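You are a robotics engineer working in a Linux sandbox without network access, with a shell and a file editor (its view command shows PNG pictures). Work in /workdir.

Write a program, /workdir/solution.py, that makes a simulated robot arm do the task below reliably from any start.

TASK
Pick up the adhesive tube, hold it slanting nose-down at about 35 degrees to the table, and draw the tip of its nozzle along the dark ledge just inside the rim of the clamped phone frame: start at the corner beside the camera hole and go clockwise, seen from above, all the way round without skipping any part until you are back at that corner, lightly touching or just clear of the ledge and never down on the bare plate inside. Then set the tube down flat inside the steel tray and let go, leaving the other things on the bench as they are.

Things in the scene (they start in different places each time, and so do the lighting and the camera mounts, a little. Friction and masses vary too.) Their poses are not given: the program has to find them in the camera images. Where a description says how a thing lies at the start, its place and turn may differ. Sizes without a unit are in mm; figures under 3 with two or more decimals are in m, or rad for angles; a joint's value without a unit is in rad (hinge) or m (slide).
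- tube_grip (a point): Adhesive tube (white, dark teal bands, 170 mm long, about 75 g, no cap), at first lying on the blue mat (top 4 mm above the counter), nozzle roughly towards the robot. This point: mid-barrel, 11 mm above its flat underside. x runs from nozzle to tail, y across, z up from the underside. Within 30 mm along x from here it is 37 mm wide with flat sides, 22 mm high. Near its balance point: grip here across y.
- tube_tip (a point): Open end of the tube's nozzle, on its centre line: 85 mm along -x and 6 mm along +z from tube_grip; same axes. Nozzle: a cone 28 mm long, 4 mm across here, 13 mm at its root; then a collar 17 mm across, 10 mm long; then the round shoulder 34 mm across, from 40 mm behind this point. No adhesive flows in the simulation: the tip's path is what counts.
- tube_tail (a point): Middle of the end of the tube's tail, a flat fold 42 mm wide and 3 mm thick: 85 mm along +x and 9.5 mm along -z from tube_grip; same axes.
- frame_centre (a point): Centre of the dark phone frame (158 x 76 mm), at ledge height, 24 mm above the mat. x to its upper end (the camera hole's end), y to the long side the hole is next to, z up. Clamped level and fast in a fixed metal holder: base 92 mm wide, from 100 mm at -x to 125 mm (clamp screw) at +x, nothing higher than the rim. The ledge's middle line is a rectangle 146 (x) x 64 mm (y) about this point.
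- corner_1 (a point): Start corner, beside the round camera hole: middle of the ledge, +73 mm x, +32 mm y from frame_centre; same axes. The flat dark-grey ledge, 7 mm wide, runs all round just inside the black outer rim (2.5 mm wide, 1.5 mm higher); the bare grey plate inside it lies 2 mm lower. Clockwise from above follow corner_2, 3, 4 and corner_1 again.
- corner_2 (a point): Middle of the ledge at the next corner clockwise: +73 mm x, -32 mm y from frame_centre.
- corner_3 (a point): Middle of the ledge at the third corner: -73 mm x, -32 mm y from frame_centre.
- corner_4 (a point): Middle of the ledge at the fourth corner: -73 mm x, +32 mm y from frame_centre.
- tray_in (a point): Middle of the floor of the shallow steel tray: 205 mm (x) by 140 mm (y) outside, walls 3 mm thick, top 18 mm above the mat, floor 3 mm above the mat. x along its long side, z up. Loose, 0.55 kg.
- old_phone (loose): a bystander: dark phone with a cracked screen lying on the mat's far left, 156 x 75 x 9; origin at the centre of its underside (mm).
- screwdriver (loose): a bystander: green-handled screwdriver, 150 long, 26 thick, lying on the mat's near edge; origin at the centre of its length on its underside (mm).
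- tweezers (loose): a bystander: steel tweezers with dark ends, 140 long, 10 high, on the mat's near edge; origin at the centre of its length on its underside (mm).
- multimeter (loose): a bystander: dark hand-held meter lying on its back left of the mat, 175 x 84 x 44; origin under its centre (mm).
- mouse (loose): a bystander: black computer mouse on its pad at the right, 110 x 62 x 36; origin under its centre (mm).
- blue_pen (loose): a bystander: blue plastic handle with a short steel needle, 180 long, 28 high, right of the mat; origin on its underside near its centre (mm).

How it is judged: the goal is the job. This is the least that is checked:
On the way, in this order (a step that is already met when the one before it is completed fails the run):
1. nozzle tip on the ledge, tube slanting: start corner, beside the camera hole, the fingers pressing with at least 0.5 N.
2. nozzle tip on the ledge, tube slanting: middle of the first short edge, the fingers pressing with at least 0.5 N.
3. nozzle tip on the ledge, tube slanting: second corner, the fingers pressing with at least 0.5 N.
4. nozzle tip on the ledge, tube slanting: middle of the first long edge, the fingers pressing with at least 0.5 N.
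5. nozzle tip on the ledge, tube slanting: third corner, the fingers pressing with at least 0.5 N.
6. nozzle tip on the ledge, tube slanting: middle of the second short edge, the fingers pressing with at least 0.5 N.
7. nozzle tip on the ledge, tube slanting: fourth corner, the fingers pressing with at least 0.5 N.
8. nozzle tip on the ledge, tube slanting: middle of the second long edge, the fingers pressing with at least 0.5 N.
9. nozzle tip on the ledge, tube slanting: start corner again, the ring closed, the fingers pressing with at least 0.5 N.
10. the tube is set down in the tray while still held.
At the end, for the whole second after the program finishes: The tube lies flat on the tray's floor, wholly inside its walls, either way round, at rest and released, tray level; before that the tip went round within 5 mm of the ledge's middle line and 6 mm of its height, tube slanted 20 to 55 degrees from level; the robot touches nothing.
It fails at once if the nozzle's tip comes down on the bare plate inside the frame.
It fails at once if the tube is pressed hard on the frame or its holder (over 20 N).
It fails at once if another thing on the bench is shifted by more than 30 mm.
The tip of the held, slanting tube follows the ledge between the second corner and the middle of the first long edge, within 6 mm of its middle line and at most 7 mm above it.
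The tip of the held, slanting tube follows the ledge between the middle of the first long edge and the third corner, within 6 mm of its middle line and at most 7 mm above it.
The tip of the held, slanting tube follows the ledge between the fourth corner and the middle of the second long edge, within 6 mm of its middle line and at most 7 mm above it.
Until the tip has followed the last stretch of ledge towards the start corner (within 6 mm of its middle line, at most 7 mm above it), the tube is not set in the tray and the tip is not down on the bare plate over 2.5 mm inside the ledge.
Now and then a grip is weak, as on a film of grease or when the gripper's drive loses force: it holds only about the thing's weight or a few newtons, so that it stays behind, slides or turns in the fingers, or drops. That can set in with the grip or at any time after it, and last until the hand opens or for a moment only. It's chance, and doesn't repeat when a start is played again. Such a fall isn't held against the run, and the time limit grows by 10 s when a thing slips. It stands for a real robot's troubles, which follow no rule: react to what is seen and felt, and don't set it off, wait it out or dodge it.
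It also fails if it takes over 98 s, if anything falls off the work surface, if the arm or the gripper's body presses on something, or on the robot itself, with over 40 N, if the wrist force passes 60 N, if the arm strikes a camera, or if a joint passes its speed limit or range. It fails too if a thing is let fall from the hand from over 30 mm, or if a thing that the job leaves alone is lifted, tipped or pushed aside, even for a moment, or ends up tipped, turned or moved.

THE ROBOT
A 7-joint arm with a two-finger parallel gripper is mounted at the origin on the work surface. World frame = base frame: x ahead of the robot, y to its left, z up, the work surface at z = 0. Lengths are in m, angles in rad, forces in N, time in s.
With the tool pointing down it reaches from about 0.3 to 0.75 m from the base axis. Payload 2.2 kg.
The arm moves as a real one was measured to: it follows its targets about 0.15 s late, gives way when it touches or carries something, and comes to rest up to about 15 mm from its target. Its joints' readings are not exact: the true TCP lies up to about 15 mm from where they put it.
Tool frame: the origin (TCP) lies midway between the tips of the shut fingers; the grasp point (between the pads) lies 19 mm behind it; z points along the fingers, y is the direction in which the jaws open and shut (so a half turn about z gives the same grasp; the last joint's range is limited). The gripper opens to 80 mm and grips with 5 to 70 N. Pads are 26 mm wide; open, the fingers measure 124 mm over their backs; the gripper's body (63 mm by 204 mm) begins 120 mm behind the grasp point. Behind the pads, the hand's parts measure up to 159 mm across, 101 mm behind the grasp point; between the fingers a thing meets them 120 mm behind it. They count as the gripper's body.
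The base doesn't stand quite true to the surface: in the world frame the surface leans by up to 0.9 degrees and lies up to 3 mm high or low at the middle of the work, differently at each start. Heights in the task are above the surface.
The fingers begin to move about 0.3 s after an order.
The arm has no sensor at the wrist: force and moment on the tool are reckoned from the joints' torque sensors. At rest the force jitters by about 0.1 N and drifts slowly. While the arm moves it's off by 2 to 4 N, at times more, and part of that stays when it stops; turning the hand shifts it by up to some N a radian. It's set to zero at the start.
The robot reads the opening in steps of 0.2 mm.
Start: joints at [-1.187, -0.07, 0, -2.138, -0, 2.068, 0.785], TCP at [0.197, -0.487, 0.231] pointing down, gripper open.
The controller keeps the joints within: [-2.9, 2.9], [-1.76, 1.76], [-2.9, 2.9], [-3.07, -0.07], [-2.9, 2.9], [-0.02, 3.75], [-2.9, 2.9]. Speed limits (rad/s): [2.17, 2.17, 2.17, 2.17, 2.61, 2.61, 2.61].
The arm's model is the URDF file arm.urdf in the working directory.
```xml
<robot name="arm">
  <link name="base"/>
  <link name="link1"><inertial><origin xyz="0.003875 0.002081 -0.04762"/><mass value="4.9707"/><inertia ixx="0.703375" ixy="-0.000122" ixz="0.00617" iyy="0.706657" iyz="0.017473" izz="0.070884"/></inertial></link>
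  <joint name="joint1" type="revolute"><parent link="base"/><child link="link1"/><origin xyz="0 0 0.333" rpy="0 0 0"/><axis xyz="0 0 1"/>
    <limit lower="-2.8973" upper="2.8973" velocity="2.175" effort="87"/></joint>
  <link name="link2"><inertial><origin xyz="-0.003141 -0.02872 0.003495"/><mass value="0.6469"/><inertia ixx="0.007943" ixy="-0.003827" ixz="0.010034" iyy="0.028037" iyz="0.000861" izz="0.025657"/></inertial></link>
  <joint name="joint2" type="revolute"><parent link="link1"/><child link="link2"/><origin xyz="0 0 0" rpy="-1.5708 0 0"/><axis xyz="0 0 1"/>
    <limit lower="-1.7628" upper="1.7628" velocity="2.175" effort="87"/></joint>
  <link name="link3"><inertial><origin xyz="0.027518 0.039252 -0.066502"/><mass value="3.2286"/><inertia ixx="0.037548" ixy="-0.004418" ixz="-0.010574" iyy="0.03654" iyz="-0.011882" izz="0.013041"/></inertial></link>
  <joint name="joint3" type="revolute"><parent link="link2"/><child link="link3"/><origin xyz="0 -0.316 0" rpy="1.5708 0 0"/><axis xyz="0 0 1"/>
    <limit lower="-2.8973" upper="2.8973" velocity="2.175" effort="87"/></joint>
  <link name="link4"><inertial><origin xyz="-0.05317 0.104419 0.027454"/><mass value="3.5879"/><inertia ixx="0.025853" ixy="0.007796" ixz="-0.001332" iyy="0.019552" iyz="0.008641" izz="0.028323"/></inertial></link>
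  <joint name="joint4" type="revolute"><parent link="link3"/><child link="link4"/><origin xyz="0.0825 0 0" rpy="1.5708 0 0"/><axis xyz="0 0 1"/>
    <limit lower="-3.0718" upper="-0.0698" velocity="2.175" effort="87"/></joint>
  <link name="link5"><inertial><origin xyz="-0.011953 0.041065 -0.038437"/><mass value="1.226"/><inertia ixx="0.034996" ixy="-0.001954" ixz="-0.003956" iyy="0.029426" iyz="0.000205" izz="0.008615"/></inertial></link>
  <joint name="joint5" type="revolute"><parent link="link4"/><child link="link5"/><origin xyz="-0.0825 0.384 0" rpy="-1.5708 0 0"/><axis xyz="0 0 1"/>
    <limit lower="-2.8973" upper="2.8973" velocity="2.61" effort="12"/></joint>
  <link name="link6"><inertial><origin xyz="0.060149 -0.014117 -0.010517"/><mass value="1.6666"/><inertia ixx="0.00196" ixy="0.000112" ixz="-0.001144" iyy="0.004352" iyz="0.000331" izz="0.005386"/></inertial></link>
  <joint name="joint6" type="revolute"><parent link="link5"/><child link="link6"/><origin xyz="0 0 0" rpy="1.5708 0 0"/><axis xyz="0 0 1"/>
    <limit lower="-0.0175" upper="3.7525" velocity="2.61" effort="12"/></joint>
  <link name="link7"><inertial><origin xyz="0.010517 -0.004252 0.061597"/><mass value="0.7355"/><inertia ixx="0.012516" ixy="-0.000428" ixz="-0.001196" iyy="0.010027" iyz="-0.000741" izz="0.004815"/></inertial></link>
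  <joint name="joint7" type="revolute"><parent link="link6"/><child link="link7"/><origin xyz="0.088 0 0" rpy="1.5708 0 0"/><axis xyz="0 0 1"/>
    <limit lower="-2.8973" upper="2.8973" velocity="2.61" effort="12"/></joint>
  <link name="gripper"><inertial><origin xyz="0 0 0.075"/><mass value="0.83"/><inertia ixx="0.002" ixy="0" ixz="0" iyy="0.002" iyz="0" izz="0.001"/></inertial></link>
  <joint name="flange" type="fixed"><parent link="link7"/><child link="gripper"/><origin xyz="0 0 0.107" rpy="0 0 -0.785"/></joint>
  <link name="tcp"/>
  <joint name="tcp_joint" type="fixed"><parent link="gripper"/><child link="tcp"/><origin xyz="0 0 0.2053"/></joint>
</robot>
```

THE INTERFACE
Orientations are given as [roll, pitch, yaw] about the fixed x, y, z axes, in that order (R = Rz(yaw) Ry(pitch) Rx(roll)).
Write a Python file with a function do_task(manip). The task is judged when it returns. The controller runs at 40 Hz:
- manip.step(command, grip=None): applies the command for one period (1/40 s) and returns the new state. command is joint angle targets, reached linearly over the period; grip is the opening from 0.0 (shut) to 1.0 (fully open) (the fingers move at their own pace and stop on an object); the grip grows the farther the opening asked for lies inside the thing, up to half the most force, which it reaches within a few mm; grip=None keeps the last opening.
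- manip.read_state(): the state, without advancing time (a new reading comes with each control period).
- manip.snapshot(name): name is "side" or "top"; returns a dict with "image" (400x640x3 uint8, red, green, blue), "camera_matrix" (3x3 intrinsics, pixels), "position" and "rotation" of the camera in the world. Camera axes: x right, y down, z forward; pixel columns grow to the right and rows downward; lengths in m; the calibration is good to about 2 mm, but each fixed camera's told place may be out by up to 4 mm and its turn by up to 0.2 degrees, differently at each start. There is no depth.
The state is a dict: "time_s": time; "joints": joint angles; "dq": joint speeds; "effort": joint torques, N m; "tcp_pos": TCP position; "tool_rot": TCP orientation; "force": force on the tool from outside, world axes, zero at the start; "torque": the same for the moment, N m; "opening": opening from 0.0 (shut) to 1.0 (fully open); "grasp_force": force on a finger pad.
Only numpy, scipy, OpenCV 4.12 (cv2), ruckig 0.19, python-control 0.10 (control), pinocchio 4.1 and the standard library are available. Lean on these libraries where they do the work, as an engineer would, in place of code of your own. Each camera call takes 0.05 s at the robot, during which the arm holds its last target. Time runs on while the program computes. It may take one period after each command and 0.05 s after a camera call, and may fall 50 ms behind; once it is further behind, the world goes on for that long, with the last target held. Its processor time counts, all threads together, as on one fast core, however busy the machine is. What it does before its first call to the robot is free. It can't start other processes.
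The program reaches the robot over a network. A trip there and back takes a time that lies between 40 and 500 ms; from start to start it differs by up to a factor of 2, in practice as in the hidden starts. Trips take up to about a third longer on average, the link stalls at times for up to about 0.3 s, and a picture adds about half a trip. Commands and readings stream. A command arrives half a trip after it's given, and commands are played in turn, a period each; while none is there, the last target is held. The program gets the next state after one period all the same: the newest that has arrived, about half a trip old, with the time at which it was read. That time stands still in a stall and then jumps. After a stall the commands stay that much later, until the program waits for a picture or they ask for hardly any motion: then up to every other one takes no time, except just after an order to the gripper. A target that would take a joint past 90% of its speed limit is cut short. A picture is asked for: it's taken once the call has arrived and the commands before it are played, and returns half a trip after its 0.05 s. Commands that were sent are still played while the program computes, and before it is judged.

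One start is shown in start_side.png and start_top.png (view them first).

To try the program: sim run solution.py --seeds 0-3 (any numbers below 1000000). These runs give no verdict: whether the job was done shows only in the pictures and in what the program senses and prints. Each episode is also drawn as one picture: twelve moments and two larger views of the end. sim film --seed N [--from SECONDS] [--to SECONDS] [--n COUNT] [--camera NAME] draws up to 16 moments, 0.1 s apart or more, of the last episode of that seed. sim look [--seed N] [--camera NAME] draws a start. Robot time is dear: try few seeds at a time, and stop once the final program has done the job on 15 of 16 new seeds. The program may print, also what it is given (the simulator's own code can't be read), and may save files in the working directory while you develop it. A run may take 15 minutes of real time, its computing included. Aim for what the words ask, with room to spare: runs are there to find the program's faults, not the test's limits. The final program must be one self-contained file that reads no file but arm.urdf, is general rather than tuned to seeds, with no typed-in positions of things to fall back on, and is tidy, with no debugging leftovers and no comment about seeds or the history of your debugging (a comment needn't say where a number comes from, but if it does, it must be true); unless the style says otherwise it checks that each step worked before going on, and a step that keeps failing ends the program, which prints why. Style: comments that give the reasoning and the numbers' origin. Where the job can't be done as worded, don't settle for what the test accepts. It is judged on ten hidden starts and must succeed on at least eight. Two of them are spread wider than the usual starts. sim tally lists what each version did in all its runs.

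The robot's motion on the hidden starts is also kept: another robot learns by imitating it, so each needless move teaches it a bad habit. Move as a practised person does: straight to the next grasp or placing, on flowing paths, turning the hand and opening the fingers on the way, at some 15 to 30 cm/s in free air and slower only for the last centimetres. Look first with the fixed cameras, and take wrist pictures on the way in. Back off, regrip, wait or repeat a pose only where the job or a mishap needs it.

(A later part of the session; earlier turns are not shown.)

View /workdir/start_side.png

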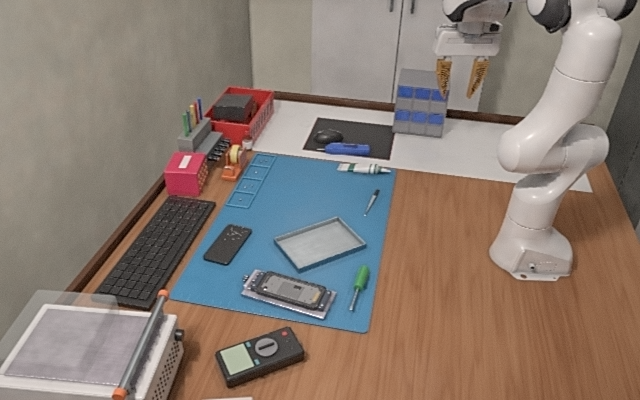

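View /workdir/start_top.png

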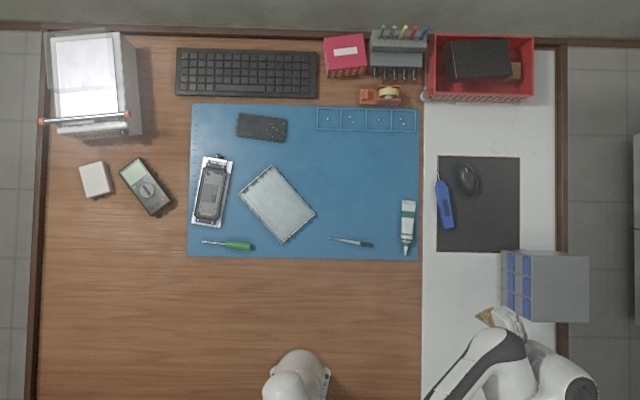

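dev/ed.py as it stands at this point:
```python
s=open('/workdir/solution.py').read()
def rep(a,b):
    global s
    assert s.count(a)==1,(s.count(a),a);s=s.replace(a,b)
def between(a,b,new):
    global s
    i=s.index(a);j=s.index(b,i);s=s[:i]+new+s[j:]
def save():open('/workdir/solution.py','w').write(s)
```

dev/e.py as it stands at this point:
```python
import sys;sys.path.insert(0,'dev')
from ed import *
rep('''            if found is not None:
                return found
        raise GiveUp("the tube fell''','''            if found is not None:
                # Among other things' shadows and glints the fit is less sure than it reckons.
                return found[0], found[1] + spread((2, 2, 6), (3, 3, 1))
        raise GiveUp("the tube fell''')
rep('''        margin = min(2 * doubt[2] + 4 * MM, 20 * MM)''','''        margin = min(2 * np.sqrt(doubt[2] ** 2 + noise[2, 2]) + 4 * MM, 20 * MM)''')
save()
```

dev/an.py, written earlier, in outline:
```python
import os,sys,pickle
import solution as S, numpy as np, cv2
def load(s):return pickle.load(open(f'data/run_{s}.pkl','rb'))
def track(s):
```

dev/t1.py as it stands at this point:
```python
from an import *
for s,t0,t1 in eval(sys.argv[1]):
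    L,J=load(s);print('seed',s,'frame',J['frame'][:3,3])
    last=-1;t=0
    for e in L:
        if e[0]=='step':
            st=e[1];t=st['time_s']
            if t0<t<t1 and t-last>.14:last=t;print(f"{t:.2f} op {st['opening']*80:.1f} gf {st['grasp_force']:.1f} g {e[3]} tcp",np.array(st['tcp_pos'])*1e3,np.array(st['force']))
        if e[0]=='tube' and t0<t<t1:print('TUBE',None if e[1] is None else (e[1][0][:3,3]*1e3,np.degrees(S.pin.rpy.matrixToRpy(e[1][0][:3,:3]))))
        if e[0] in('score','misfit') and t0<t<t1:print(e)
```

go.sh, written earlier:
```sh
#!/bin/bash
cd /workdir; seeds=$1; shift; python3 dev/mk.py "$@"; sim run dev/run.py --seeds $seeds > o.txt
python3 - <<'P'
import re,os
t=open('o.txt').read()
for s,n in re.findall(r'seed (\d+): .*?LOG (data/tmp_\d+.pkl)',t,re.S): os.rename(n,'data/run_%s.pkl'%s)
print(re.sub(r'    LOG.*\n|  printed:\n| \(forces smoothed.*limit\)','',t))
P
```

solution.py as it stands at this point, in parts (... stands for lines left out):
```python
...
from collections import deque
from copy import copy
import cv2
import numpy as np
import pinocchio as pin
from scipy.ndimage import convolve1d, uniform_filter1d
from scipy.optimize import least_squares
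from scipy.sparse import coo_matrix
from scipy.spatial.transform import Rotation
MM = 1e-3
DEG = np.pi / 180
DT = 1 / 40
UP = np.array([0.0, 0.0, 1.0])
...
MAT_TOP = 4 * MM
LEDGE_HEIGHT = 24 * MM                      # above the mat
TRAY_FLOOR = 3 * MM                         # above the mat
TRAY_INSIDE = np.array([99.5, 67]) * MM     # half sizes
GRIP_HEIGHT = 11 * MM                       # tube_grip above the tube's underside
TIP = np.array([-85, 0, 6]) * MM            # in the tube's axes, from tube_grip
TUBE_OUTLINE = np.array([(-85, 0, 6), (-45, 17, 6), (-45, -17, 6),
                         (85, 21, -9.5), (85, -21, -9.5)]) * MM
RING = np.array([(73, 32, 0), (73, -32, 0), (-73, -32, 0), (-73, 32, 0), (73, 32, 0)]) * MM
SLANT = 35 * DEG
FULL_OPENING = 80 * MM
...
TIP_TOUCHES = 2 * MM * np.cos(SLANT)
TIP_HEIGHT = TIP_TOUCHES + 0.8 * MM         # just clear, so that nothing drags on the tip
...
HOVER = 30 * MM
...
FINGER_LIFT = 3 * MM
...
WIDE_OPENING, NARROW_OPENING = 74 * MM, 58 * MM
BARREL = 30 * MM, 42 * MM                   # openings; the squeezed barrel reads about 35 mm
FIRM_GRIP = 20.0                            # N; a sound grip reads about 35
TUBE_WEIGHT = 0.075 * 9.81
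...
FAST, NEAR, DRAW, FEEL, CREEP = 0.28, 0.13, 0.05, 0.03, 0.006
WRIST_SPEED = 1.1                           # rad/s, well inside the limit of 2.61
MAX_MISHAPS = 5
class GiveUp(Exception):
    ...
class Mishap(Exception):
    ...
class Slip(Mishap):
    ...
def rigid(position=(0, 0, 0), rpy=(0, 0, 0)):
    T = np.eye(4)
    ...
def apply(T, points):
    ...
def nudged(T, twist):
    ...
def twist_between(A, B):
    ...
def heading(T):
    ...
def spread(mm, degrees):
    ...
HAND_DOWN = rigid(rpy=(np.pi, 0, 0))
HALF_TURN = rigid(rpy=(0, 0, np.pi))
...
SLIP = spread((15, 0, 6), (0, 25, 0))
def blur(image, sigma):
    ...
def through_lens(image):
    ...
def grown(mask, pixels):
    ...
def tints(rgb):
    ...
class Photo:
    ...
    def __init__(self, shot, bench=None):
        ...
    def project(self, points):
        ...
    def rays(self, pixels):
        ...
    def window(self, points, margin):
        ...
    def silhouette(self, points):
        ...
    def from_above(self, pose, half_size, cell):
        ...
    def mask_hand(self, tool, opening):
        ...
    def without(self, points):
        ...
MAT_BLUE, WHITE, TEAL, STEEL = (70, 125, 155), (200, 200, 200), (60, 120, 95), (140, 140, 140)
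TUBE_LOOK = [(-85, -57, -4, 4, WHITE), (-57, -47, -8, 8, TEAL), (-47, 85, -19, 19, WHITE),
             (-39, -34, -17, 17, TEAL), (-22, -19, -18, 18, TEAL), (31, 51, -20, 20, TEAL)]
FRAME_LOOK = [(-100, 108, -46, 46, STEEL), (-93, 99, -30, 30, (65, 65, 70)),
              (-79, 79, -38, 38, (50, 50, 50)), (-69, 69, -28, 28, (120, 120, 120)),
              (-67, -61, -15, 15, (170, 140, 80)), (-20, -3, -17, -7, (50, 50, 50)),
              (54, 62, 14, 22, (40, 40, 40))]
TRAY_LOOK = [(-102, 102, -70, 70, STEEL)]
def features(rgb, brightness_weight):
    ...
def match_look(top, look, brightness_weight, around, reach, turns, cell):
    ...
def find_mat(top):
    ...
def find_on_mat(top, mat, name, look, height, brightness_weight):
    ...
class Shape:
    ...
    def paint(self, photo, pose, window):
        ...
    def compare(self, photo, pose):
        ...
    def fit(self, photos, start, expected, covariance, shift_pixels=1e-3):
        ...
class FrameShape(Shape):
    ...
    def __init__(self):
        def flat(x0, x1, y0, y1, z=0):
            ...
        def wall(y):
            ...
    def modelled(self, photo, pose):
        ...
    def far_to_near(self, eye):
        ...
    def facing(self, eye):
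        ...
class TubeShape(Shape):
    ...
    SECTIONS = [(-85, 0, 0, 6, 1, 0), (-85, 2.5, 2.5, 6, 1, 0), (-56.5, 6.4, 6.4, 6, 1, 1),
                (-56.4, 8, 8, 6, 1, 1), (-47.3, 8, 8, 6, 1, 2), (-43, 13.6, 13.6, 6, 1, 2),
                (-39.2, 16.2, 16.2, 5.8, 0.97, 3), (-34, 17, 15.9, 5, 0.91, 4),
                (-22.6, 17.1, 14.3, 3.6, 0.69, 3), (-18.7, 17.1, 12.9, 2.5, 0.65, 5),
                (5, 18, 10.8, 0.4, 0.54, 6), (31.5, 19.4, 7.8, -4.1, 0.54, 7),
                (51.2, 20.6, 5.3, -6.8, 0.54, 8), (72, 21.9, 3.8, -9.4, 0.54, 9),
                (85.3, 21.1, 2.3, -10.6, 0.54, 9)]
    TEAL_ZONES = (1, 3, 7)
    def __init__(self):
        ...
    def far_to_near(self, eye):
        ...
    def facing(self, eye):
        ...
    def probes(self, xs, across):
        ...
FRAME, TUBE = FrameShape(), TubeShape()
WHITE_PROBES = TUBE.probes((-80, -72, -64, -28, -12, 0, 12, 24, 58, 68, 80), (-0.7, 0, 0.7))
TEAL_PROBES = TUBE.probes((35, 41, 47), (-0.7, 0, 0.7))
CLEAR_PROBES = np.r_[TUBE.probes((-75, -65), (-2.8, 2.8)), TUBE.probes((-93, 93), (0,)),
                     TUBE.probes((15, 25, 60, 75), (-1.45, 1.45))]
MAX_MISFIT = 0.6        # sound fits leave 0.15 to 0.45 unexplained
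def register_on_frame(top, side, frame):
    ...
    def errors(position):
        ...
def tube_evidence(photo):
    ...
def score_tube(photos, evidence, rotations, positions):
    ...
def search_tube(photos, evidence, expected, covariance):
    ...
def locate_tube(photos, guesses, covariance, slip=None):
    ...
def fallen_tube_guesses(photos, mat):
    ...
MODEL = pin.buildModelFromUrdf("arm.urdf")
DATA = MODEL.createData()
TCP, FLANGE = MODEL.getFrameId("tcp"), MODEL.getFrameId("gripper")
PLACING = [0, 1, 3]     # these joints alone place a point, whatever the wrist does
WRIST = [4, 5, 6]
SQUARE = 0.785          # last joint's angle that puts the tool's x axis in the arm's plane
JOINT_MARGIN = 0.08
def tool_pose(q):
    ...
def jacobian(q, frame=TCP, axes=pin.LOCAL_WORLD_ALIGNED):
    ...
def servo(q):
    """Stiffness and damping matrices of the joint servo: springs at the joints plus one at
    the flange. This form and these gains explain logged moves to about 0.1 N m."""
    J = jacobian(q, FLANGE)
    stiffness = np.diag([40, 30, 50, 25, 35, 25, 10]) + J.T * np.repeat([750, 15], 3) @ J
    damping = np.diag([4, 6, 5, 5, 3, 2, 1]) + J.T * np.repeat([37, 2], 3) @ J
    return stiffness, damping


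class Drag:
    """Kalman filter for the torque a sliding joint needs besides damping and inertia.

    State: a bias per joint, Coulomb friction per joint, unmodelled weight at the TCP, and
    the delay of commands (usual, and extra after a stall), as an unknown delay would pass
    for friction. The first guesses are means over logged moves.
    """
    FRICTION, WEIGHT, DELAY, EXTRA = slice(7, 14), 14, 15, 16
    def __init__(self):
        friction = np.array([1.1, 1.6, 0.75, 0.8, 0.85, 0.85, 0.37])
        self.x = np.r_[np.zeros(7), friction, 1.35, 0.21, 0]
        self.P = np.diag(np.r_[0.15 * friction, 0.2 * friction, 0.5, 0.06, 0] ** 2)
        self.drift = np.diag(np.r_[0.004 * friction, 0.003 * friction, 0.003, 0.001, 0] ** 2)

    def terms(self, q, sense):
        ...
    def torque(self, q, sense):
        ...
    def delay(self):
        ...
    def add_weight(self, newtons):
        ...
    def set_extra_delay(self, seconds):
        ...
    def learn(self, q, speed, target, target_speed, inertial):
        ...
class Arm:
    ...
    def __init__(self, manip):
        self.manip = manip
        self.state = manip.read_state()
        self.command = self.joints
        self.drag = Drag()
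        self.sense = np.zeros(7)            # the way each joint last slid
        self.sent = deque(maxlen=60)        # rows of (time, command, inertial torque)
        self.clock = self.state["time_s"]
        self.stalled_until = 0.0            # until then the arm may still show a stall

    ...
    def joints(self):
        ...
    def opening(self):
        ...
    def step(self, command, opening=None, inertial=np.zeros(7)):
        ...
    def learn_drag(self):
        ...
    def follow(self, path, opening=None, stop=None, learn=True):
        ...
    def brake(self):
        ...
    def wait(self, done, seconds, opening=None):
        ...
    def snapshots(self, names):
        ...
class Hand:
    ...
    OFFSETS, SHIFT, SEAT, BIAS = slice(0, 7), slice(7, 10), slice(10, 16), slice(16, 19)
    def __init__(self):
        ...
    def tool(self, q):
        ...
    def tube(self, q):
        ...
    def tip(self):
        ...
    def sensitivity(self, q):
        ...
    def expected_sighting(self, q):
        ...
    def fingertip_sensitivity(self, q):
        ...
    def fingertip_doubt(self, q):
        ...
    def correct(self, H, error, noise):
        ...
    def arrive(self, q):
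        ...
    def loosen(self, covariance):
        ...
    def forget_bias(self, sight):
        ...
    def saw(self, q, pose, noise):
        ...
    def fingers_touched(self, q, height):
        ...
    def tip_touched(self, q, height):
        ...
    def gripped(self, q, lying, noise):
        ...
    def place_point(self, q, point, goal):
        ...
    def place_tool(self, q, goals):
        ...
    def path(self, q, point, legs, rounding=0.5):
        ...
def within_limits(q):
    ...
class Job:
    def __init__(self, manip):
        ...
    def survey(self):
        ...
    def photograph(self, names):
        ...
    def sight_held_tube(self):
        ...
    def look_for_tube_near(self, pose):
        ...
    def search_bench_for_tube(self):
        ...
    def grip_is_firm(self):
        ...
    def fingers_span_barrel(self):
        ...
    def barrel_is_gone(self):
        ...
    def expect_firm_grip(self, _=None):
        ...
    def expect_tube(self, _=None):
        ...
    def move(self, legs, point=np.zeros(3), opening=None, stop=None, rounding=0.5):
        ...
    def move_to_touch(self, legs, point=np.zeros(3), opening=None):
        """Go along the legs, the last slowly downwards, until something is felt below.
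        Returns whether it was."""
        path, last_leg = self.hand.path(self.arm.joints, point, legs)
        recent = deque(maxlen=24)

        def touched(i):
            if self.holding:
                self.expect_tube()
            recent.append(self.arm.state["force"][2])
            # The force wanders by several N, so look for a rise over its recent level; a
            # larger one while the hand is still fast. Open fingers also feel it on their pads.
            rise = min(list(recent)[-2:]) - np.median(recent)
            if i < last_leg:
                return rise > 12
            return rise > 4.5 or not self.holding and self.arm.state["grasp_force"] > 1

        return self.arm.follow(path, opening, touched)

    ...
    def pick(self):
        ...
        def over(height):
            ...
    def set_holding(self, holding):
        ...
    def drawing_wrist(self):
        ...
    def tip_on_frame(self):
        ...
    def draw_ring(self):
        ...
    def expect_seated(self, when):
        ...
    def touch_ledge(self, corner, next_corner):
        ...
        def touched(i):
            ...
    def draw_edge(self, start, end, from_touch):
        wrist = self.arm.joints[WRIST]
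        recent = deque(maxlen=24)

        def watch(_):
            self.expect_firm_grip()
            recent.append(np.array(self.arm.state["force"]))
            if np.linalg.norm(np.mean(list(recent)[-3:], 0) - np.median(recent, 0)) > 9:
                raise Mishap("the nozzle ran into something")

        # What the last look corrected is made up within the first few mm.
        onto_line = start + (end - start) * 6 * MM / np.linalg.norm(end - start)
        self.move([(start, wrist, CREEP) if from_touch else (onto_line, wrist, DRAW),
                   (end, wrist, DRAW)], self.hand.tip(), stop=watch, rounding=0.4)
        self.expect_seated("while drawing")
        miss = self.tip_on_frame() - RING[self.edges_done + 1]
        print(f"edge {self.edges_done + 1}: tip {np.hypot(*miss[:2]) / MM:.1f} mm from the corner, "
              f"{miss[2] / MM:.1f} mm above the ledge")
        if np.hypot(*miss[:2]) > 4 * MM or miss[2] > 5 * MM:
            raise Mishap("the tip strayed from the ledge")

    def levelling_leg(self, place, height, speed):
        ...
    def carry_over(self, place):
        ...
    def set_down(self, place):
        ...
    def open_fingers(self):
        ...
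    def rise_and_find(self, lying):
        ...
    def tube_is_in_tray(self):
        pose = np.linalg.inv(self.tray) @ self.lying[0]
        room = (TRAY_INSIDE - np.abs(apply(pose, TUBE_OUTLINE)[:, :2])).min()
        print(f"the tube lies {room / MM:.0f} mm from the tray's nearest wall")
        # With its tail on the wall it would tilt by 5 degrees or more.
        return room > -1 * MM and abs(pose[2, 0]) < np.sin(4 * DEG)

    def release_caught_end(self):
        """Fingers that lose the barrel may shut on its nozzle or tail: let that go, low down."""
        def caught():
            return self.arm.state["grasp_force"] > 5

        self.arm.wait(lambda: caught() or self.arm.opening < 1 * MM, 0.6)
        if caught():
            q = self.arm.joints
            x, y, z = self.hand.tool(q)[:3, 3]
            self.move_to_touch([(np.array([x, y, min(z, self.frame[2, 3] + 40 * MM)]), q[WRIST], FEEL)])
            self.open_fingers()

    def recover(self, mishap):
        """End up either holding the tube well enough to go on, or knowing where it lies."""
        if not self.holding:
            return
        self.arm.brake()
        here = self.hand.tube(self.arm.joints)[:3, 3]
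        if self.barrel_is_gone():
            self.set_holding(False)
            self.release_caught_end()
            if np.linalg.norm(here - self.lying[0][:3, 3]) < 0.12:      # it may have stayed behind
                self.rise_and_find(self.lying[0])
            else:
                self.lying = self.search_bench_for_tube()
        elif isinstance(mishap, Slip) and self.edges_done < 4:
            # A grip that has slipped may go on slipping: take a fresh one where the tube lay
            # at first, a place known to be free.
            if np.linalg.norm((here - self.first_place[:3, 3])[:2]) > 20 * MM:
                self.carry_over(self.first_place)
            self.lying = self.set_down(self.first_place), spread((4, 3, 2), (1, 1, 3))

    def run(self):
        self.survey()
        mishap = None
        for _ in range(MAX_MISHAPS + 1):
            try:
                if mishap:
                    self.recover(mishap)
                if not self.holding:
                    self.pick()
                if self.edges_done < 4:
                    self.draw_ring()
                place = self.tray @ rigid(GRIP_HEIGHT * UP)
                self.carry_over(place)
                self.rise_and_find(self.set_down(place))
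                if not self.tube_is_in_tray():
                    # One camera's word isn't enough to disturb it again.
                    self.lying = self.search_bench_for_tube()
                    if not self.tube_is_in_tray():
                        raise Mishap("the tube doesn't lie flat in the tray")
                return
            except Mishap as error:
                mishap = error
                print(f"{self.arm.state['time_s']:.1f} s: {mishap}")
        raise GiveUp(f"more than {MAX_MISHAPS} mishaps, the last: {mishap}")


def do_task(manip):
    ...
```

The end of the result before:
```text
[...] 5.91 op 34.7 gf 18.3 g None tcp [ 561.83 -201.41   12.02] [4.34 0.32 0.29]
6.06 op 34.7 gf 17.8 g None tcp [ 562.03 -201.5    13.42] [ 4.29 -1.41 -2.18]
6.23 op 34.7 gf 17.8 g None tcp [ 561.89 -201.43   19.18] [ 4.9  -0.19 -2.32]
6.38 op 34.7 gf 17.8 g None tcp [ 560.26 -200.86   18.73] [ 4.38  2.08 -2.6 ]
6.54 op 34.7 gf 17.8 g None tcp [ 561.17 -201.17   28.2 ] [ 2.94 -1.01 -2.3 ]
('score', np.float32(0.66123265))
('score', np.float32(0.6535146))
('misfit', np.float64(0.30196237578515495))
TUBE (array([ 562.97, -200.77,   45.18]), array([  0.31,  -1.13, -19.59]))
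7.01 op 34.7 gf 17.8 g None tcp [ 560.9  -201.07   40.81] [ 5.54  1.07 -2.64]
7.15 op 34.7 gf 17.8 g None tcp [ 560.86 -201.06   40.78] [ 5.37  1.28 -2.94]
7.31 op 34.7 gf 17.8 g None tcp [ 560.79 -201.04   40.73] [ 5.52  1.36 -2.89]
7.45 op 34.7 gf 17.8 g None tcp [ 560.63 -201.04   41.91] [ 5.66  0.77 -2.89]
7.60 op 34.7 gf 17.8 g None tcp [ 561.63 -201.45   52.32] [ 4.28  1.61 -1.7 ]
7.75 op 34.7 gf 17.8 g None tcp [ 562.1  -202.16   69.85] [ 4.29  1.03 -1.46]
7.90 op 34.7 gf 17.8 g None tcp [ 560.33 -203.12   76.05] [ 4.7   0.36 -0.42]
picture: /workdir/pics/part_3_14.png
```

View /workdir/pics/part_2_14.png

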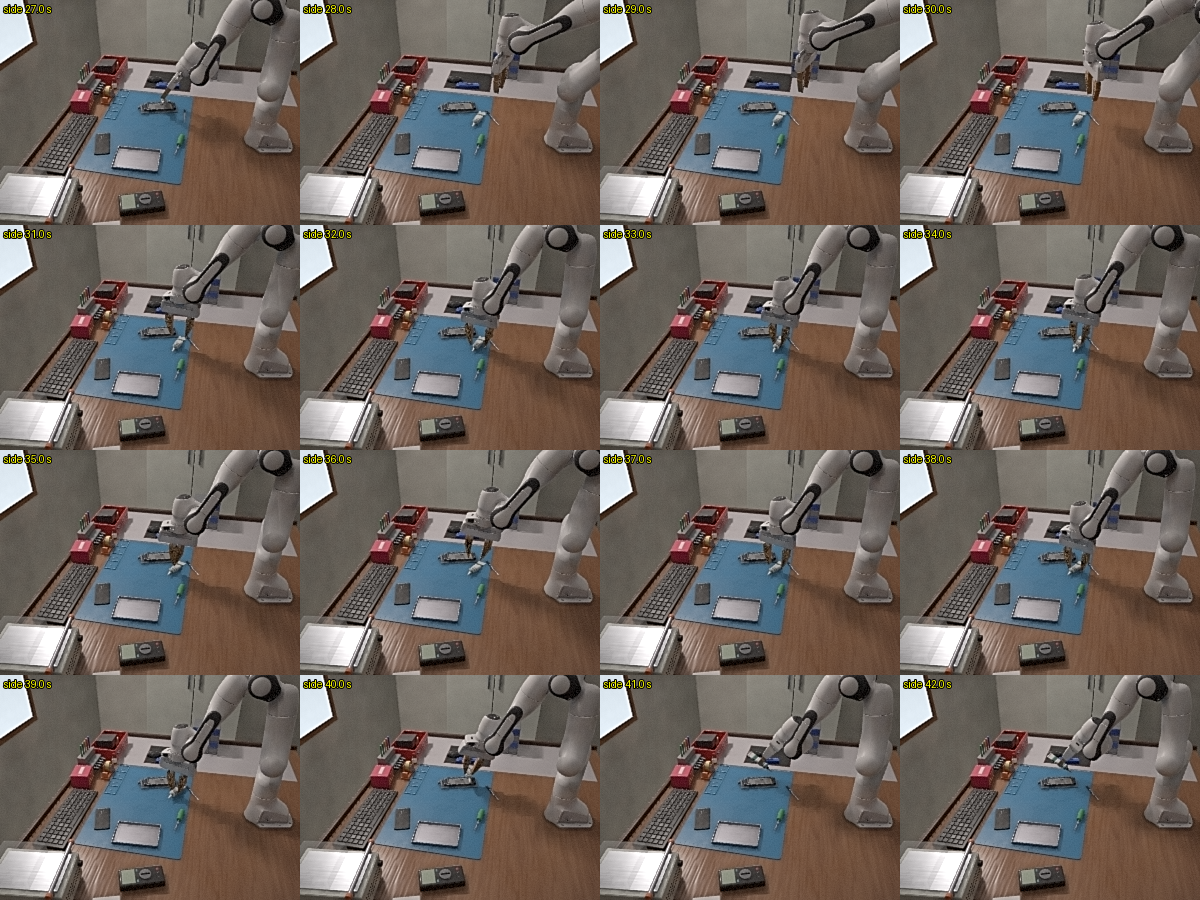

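```bash
cd /workdir && export OMP_NUM_THREADS=1 OPENBLAS_NUM_THREADS=1; cat > dev/e.py <<'E'
import sys;sys.path.insert(0,'dev')
from ed import *
between('    def release_caught_end(self):','    def run(self):','''    def release_caught_end(self):
        """Fingers that lose the barrel may shut on its nozzle or tail: let that go, low down."""
        def caught():
            return self.arm.state["grasp_force"] > 2

        def let_go_at(legs):
            self.move_to_touch([(goal, self.arm.joints[WRIST], speed) for goal, speed in legs])
            self.open_fingers()

        self.arm.wait(lambda: caught() or self.arm.opening < 1 * MM, 0.6)
        here = self.hand.tool(self.arm.joints)[:3, 3]
        if caught():
            let_go_at([(np.minimum(here, (1, 1, self.frame[2, 3] + 40 * MM)), FEEL)])
        if caught():
            # It hangs on an open finger. Wipe it off on free mat, before it drops on something.
            free = self.first_place[:3, 3]
            let_go_at([(here + 40 * MM * UP, NEAR), (free + 80 * MM * UP, NEAR), (free, FEEL)])

    def recover(self, mishap):
        """End up either holding the tube well enough to go on, or knowing where it lies."""
        if not self.holding:
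            return
        self.arm.brake()
        place = self.lying[0]
        gone = self.hand.tube(self.arm.joints)[:3, 3] - place[:3, 3]
        if self.barrel_is_gone():
            self.set_holding(False)
            self.release_caught_end()
            if np.linalg.norm(gone) < 0.12:     # it may have stayed behind
                self.rise_and_find(place)
            else:
                self.lying = self.search_bench_for_tube()
        elif isinstance(mishap, Slip) and self.edges_done < 4:
            # A grip that has slipped may go on slipping, so take a fresh one: right here if
            # the tube has only just been lifted, else where it lay at first, on free mat.
            if np.linalg.norm(gone[:2]) > 20 * MM or self.has_left_place:
                place = self.first_place
                self.carry_over(place)
            self.lying = self.set_down(place), spread((4, 3, 2), (1, 1, 3))

''')
rep('''np.linalg.norm(gone[:2]) > 20 * MM or self.has_left_place:''','''np.linalg.norm(gone[:2]) > 20 * MM or gone[2] > 40 * MM:''')
rep('''            let_go_at([(np.minimum(here, (1, 1, self.frame[2, 3] + 40 * MM)), FEEL)])''','''            let_go_at([(np.r_[here[:2], min(here[2], self.frame[2, 3] + 40 * MM)], FEEL)])''')
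save()
E
python3 dev/e.py; awk 'length>100{print FILENAME":"FNR": "length}' solution.py; python3 -m pyflakes solution.py 2>&1 | head; python3 - <<'E'
import ast,re
src=open('/workdir/solution.py').read();t=ast.parse(src)
names=set()
for n in ast.walk(t):
    if isinstance(n,(ast.FunctionDef,ast.ClassDef)):names.add(n.name)
    if isinstance(n,ast.Name) and isinstance(n.ctx,ast.Store):names.add(n.id)
    if isinstance(n,ast.Attribute) and isinstance(n.ctx,ast.Store):names.add(n.attr)
    if isinstance(n,ast.alias):names.add(n.asname or n.name)
print([n for n in names if len(re.findall(r'\b%s\b'%re.escape(n),src))<2])
E
grep -n "self.sense" solution.py
```

```text
solution.py:843: 105
solution.py:850: 101
['FRICTION', 'do_task']
688:        self.sense = np.zeros(7)            # the way each joint last slid
```

```bash
cd /workdir && export OMP_NUM_THREADS=1 OPENBLAS_NUM_THREADS=1; python3 - <<'E'
import sys;sys.path.insert(0,'dev')
from an import *
np.set_printoptions(precision=3)
D=[];O=[]
for s in [8,9,10,11,12,13,14,15,16,17,27,32,51]:
    L,J=load(s);D.append([e[2] for e in L if e[0]=='path'][-1]);e=[e for e in L if e[0]=='saw'][-1];O.append(np.r_[e[6],e[7]])
D=np.array(D);O=np.array(O);print(D.mean(0),D.std(0),sep='\n');print(D[:,15]);print(O.mean(0),O.std(0),sep='\n')
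E
sed -n 838,852p solution.py
```

```text
[-0.101 -0.004  0.008  0.01   0.064  0.    -0.044  1.033  1.625  0.734  0.776  0.906  0.845  0.368  1.683  0.254  0.017]
[0.111 0.156 0.023 0.112 0.046 0.046 0.02  0.05  0.106 0.036 0.044 0.031 0.029 0.016 0.221 0.023 0.04 ]
[0.242 0.276 0.271 0.27  0.284 0.24  0.258 0.222 0.211 0.268 0.266 0.223 0.275]
[ 0.001  0.006  0.001 -0.002  0.022 -0.005  0.028 -0.    -0.     0.   ]
[0.002 0.003 0.002 0.001 0.004 0.004 0.013 0.002 0.002 0.001]
        """Sightings err mostly along the side camera's line of sight, because the top camera
        can't see the tip. Touching the ledge in trials showed about 2 mm there."""
        sight = sight / np.linalg.norm(sight)
        self.bias = np.zeros(3)
        self.P[self.BIAS] = self.P[:, self.BIAS] = 0
        self.P[self.BIAS, self.BIAS] = (2 ** 2 * np.outer(sight, sight) + 0.7 ** 2 * np.eye(3)) * MM ** 2

    def saw(self, q, pose, noise):
        self.correct(self.sensitivity(q), twist_between(self.expected_sighting(q)[0], pose), noise)

    def fingers_touched(self, q, height):
        self.arrive(q)
        self.correct(self.fingertip_sensitivity(q)[2:], [height - self.tool(q)[2, 3]], (2 * MM) ** 2)

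    def tip_touched(self, q, height):
```

```bash
cd /workdir && export OMP_NUM_THREADS=1 OPENBLAS_NUM_THREADS=1; cat > dev/e.py <<'E'
import sys;sys.path.insert(0,'dev')
from ed import *
rep('''        self.sense = np.zeros(7)            # the way each joint last slid
''','')
rep('''    FRICTION, WEIGHT, DELAY, EXTRA = slice(7, 14), 14, 15, 16''','''    WEIGHT, DELAY, EXTRA = 14, 15, 16''')
rep('The first guesses are means over logged moves.','The first guesses are rounded means over logged runs.')
rep('[1.1, 1.6, 0.75, 0.8, 0.85, 0.85, 0.37]','[1.05, 1.6, 0.75, 0.8, 0.9, 0.85, 0.37]')
rep('friction, 1.35, 0.21, 0]','friction, 1.7, 0.25, 0]')
rep('''        self.P[self.BIAS, self.BIAS] = (2 ** 2 * np.outer(sight, sight) + 0.7 ** 2 * np.eye(3)) * MM ** 2
''','''        self.P[self.BIAS, self.BIAS] = ((2 * MM) ** 2 * np.outer(sight, sight)
                                        + (0.7 * MM) ** 2 * np.eye(3))
''')
rep('''        self.correct(self.fingertip_sensitivity(q)[2:], [height - self.tool(q)[2, 3]], (2 * MM) ** 2)
''','''        error = height - self.tool(q)[2, 3]
        self.correct(self.fingertip_sensitivity(q)[2:], [error], (2 * MM) ** 2)
''')
rep('''        recent = deque(maxlen=24)

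        def touched(i):
            if self.holding:''','''        recent = deque(maxlen=24)
        pad_force = self.arm.state["grasp_force"]

        def touched(i):
            if self.holding:''')
rep('''not self.holding and self.arm.state["grasp_force"] > 1
''','''not self.holding and self.arm.state["grasp_force"] > pad_force + 1
''')
save()
E
python3 dev/e.py;awk 'length>100{print FILENAME":"FNR": "length}' solution.py; dev/go.sh 14 slip; sim tally | tail -2
```

```text
seed 14: ran (45.46 s, 1.53 s of it while the program computed)
  peaks: {'wrist_N': 11.34, 'joint_speed': 0.51}
    PLAN (2, 15, 37.0, 16)
    the tip met the ledge +0.8 mm from where the cameras put it
    edge 1: tip 1.1 mm from the corner, 3.5 mm above the ledge
    edge 2: tip 1.0 mm from the corner, 2.3 mm above the ledge
    18.9 s: the grip gave way
    the tip met the ledge +1.6 mm from where the cameras put it
    edge 3: tip 0.6 mm from the corner, 2.2 mm above the ledge
    edge 4: tip 1.3 mm from the corner, 3.3 mm above the ledge
    the tube lies 9 mm from the tray's nearest wall
    done
seed 14 drawn, picture: /workdir/pics/film_116_14.png
1 run

version 11, dev/run.py: 1 runs, on seeds 14; peak wrist force 11 N, highest fall 9 mm, largest shift of a thing to be left alone 0 mm
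The program as it stands hasn't run.
```

```bash
cd /workdir && export OMP_NUM_THREADS=1 OPENBLAS_NUM_THREADS=1; python3 dev/t1.py "[(14,18.5,27)]"
```

View /workdir/pics/film_116_14.png

```text
seed 14 frame [ 0.53 -0.18  0.03]
18.52 op 36.2 gf 4.2 g 0.0 tcp [ 545.77 -235.19   66.37] [ 0.98 -0.18 -1.5 ]
18.67 op 37.0 gf 0.0 g 0.0 tcp [ 543.48 -227.33   65.05] [ 0.59 -1.28 -0.44]
18.81 op 37.0 gf 0.1 g 0.0 tcp [ 542.61 -219.94   65.69] [ 0.72  0.28 -1.01]
18.96 op 32.4 gf 0.4 g None tcp [ 541.38 -212.35   66.63] [ 0.46 -0.88  0.44]
19.11 op 18.0 gf 0.3 g None tcp [ 539.46 -204.39   66.67] [ 1.88 -1.85 -1.17]
19.27 op 9.7 gf 34.3 g None tcp [ 536.32 -195.36   64.58] [1.71 1.81 0.34]
19.42 op 9.7 gf 34.2 g None tcp [ 535.54 -191.96   64.92] [1.13 1.13 0.28]
19.57 op 9.7 gf 34.2 g None tcp [ 535.28 -191.86   64.94] [ 1.16  0.55 -0.22]
19.72 op 9.7 gf 34.2 g None tcp [ 535.28 -191.86   64.93] [ 1.19  0.74 -0.07]
19.87 op 9.7 gf 34.2 g None tcp [ 535.28 -191.87   64.94] [ 1.21  0.77 -0.31]
20.02 op 9.7 gf 34.2 g 0.725 tcp [ 535.27 -191.87   64.93] [ 1.05  0.8  -0.19]
20.17 op 9.7 gf 34.2 g 0.725 tcp [ 535.28 -191.86   64.94] [ 1.1   0.98 -0.22]
20.31 op 9.7 gf 34.2 g None tcp [ 535.28 -191.87   64.94] [ 1.12  0.64 -0.21]
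20.53 op 15.3 gf 0.1 g None tcp [ 535.28 -191.85   64.94] [1.09 0.95 0.45]
20.69 op 30.2 gf 0.0 g None tcp [ 535.29 -191.87   64.94] [1.42 1.7  0.47]
20.83 op 44.4 gf 0.0 g None tcp [ 535.28 -191.87   64.94] [0.8  1.78 0.1 ]
20.99 op 57.0 gf 0.0 g None tcp [ 535.28 -191.87   64.94] [1.21 1.78 0.76]
21.13 op 57.9 gf 0.0 g None tcp [ 535.28 -191.86   64.94] [1.23 1.51 0.9 ]
21.29 op 57.9 gf 0.0 g None tcp [ 535.28 -191.86   65.63] [1.08 2.42 0.07]
21.43 op 57.9 gf 0.0 g None tcp [ 535.29 -191.88   72.95] [ 1.18 -0.88 -3.  ]
21.59 op 57.9 gf 0.0 g None tcp [ 531.07 -190.61   90.57] [ 2.45  2.75 -1.85]
21.74 op 57.9 gf 0.0 g None tcp [ 511.48 -184.31  105.26] [ 2.46  0.13 -1.44]
21.89 op 57.9 gf 0.0 g None tcp [ 482.35 -174.69  118.6 ] [3.04 1.29 1.57]
22.07 op 57.9 gf 0.0 g None tcp [ 447.58 -163.4   134.97] [ 1.02 -0.34 -2.82]
22.22 op 57.9 gf 0.0 g None tcp [ 418.07 -153.94  148.22] [ 1.7   1.03 -1.73]
22.37 op 57.9 gf 0.0 g None tcp [ 388.91 -144.55  161.35] [ 1.8   1.13 -1.  ]
22.52 op 57.9 gf 0.0 g None tcp [ 359.84 -135.12  174.69] [ 0.69  1.43 -1.48]
22.67 op 57.9 gf 0.0 g None tcp [ 331.06 -125.71  188.26] [ 1.99  1.06 -1.07]
22.82 op 57.9 gf 0.0 g None tcp [ 307.96 -118.04  198.82] [0.42 1.13 0.34]
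('score', np.float32(1.1107587))
('score', np.float32(1.1112573))
('score', np.float32(1.1115369))
('misfit', np.float64(0.21289082043766966))
TUBE (array([ 524.43, -265.76,   33.45]), array([ -0.59,  11.53, -86.4 ]))
23.56 op 57.9 gf 0.0 g 0.9249999999999999 tcp [ 300.36 -115.52  202.74] [ 0.94  0.19 -0.62]
23.71 op 57.9 gf 0.0 g 0.9249999999999999 tcp [ 300.36 -115.52  202.74] [ 0.64 -0.16 -0.62]
23.87 op 57.9 gf 0.0 g 0.9249999999999999 tcp [ 300.47 -115.63  202.69] [-0.14 -0.24  0.35]
24.01 op 59.1 gf 0.0 g 0.9249999999999999 tcp [ 306.39 -119.99  200.12] [-1.62  2.    0.33]
24.16 op 71.3 gf 0.0 g 0.9249999999999999 tcp [ 325.14 -133.47  191.  ] [-2.76  0.6  -2.14]
24.34 op 74.0 gf 0.0 g 0.9249999999999999 tcp [ 363.12 -159.87  177.26] [-2.2   0.87  1.34]
24.49 op 74.0 gf 0.0 g 0.9249999999999999 tcp [ 395.92 -183.04  164.78] [-1.73  2.15  1.47]
24.63 op 74.0 gf 0.0 g 0.9249999999999999 tcp [ 426.64 -204.76  152.46] [ 0.01  1.03 -1.77]
24.79 op 74.0 gf 0.0 g 0.9249999999999999 tcp [ 460.92 -228.87  139.23] [ 0.27  2.55 -0.36]
24.97 op 74.0 gf 0.0 g 0.9249999999999999 tcp [ 497.75 -254.77  124.7 ] [-0.77 -0.45 -0.95]
25.12 op 74.0 gf 0.0 g 0.9249999999999999 tcp [ 518.84 -269.54  109.49] [ 0.15  1.76 -0.54]
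25.27 op 74.0 gf 0.0 g 0.9249999999999999 tcp [ 523.76 -272.74   90.34] [0.21 1.69 0.63]
25.42 op 74.0 gf 0.0 g 0.9249999999999999 tcp [ 523.6 -272.4   71. ] [-0.19 -0.09 -2.01]
25.57 op 74.0 gf 0.0 g 0.9249999999999999 tcp [ 523.81 -272.19   53.13] [-1.36  1.05 -1.62]
25.72 op 74.0 gf 0.0 g 0.9249999999999999 tcp [ 524.24 -272.18   40.98] [-0.83  1.42 -1.1 ]
25.86 op 74.0 gf 0.0 g 0.9249999999999999 tcp [ 524.46 -272.19   35.49] [-0.98  1.87  0.04]
26.02 op 74.0 gf 0.0 g 0.9249999999999999 tcp [ 524.48 -272.13   31.02] [ 0.06 -0.08  0.64]
26.17 op 74.0 gf 0.0 g 0.9249999999999999 tcp [ 524.45 -272.05   26.65] [0.35 0.93 0.89]
26.32 op 74.0 gf 0.0 g 0.9249999999999999 tcp [ 524.46 -271.98   22.12] [ 1.79 -0.97 -0.04]
26.47 op 74.0 gf 0.0 g 0.9249999999999999 tcp [ 524.49 -271.93   17.56] [-0.25 -0.24 -0.63]
26.62 op 74.0 gf 0.0 g 0.9249999999999999 tcp [ 524.51 -271.86   13.1 ] [0.6  1.42 1.44]
26.77 op 74.0 gf 1.0 g 0.9249999999999999 tcp [ 524.58 -271.84    9.61] [-0.33  1.    1.18]
26.92 op 74.0 gf 1.2 g 0.0 tcp [ 524.73 -271.91    9.46] [-2.55  0.85  2.78]
```

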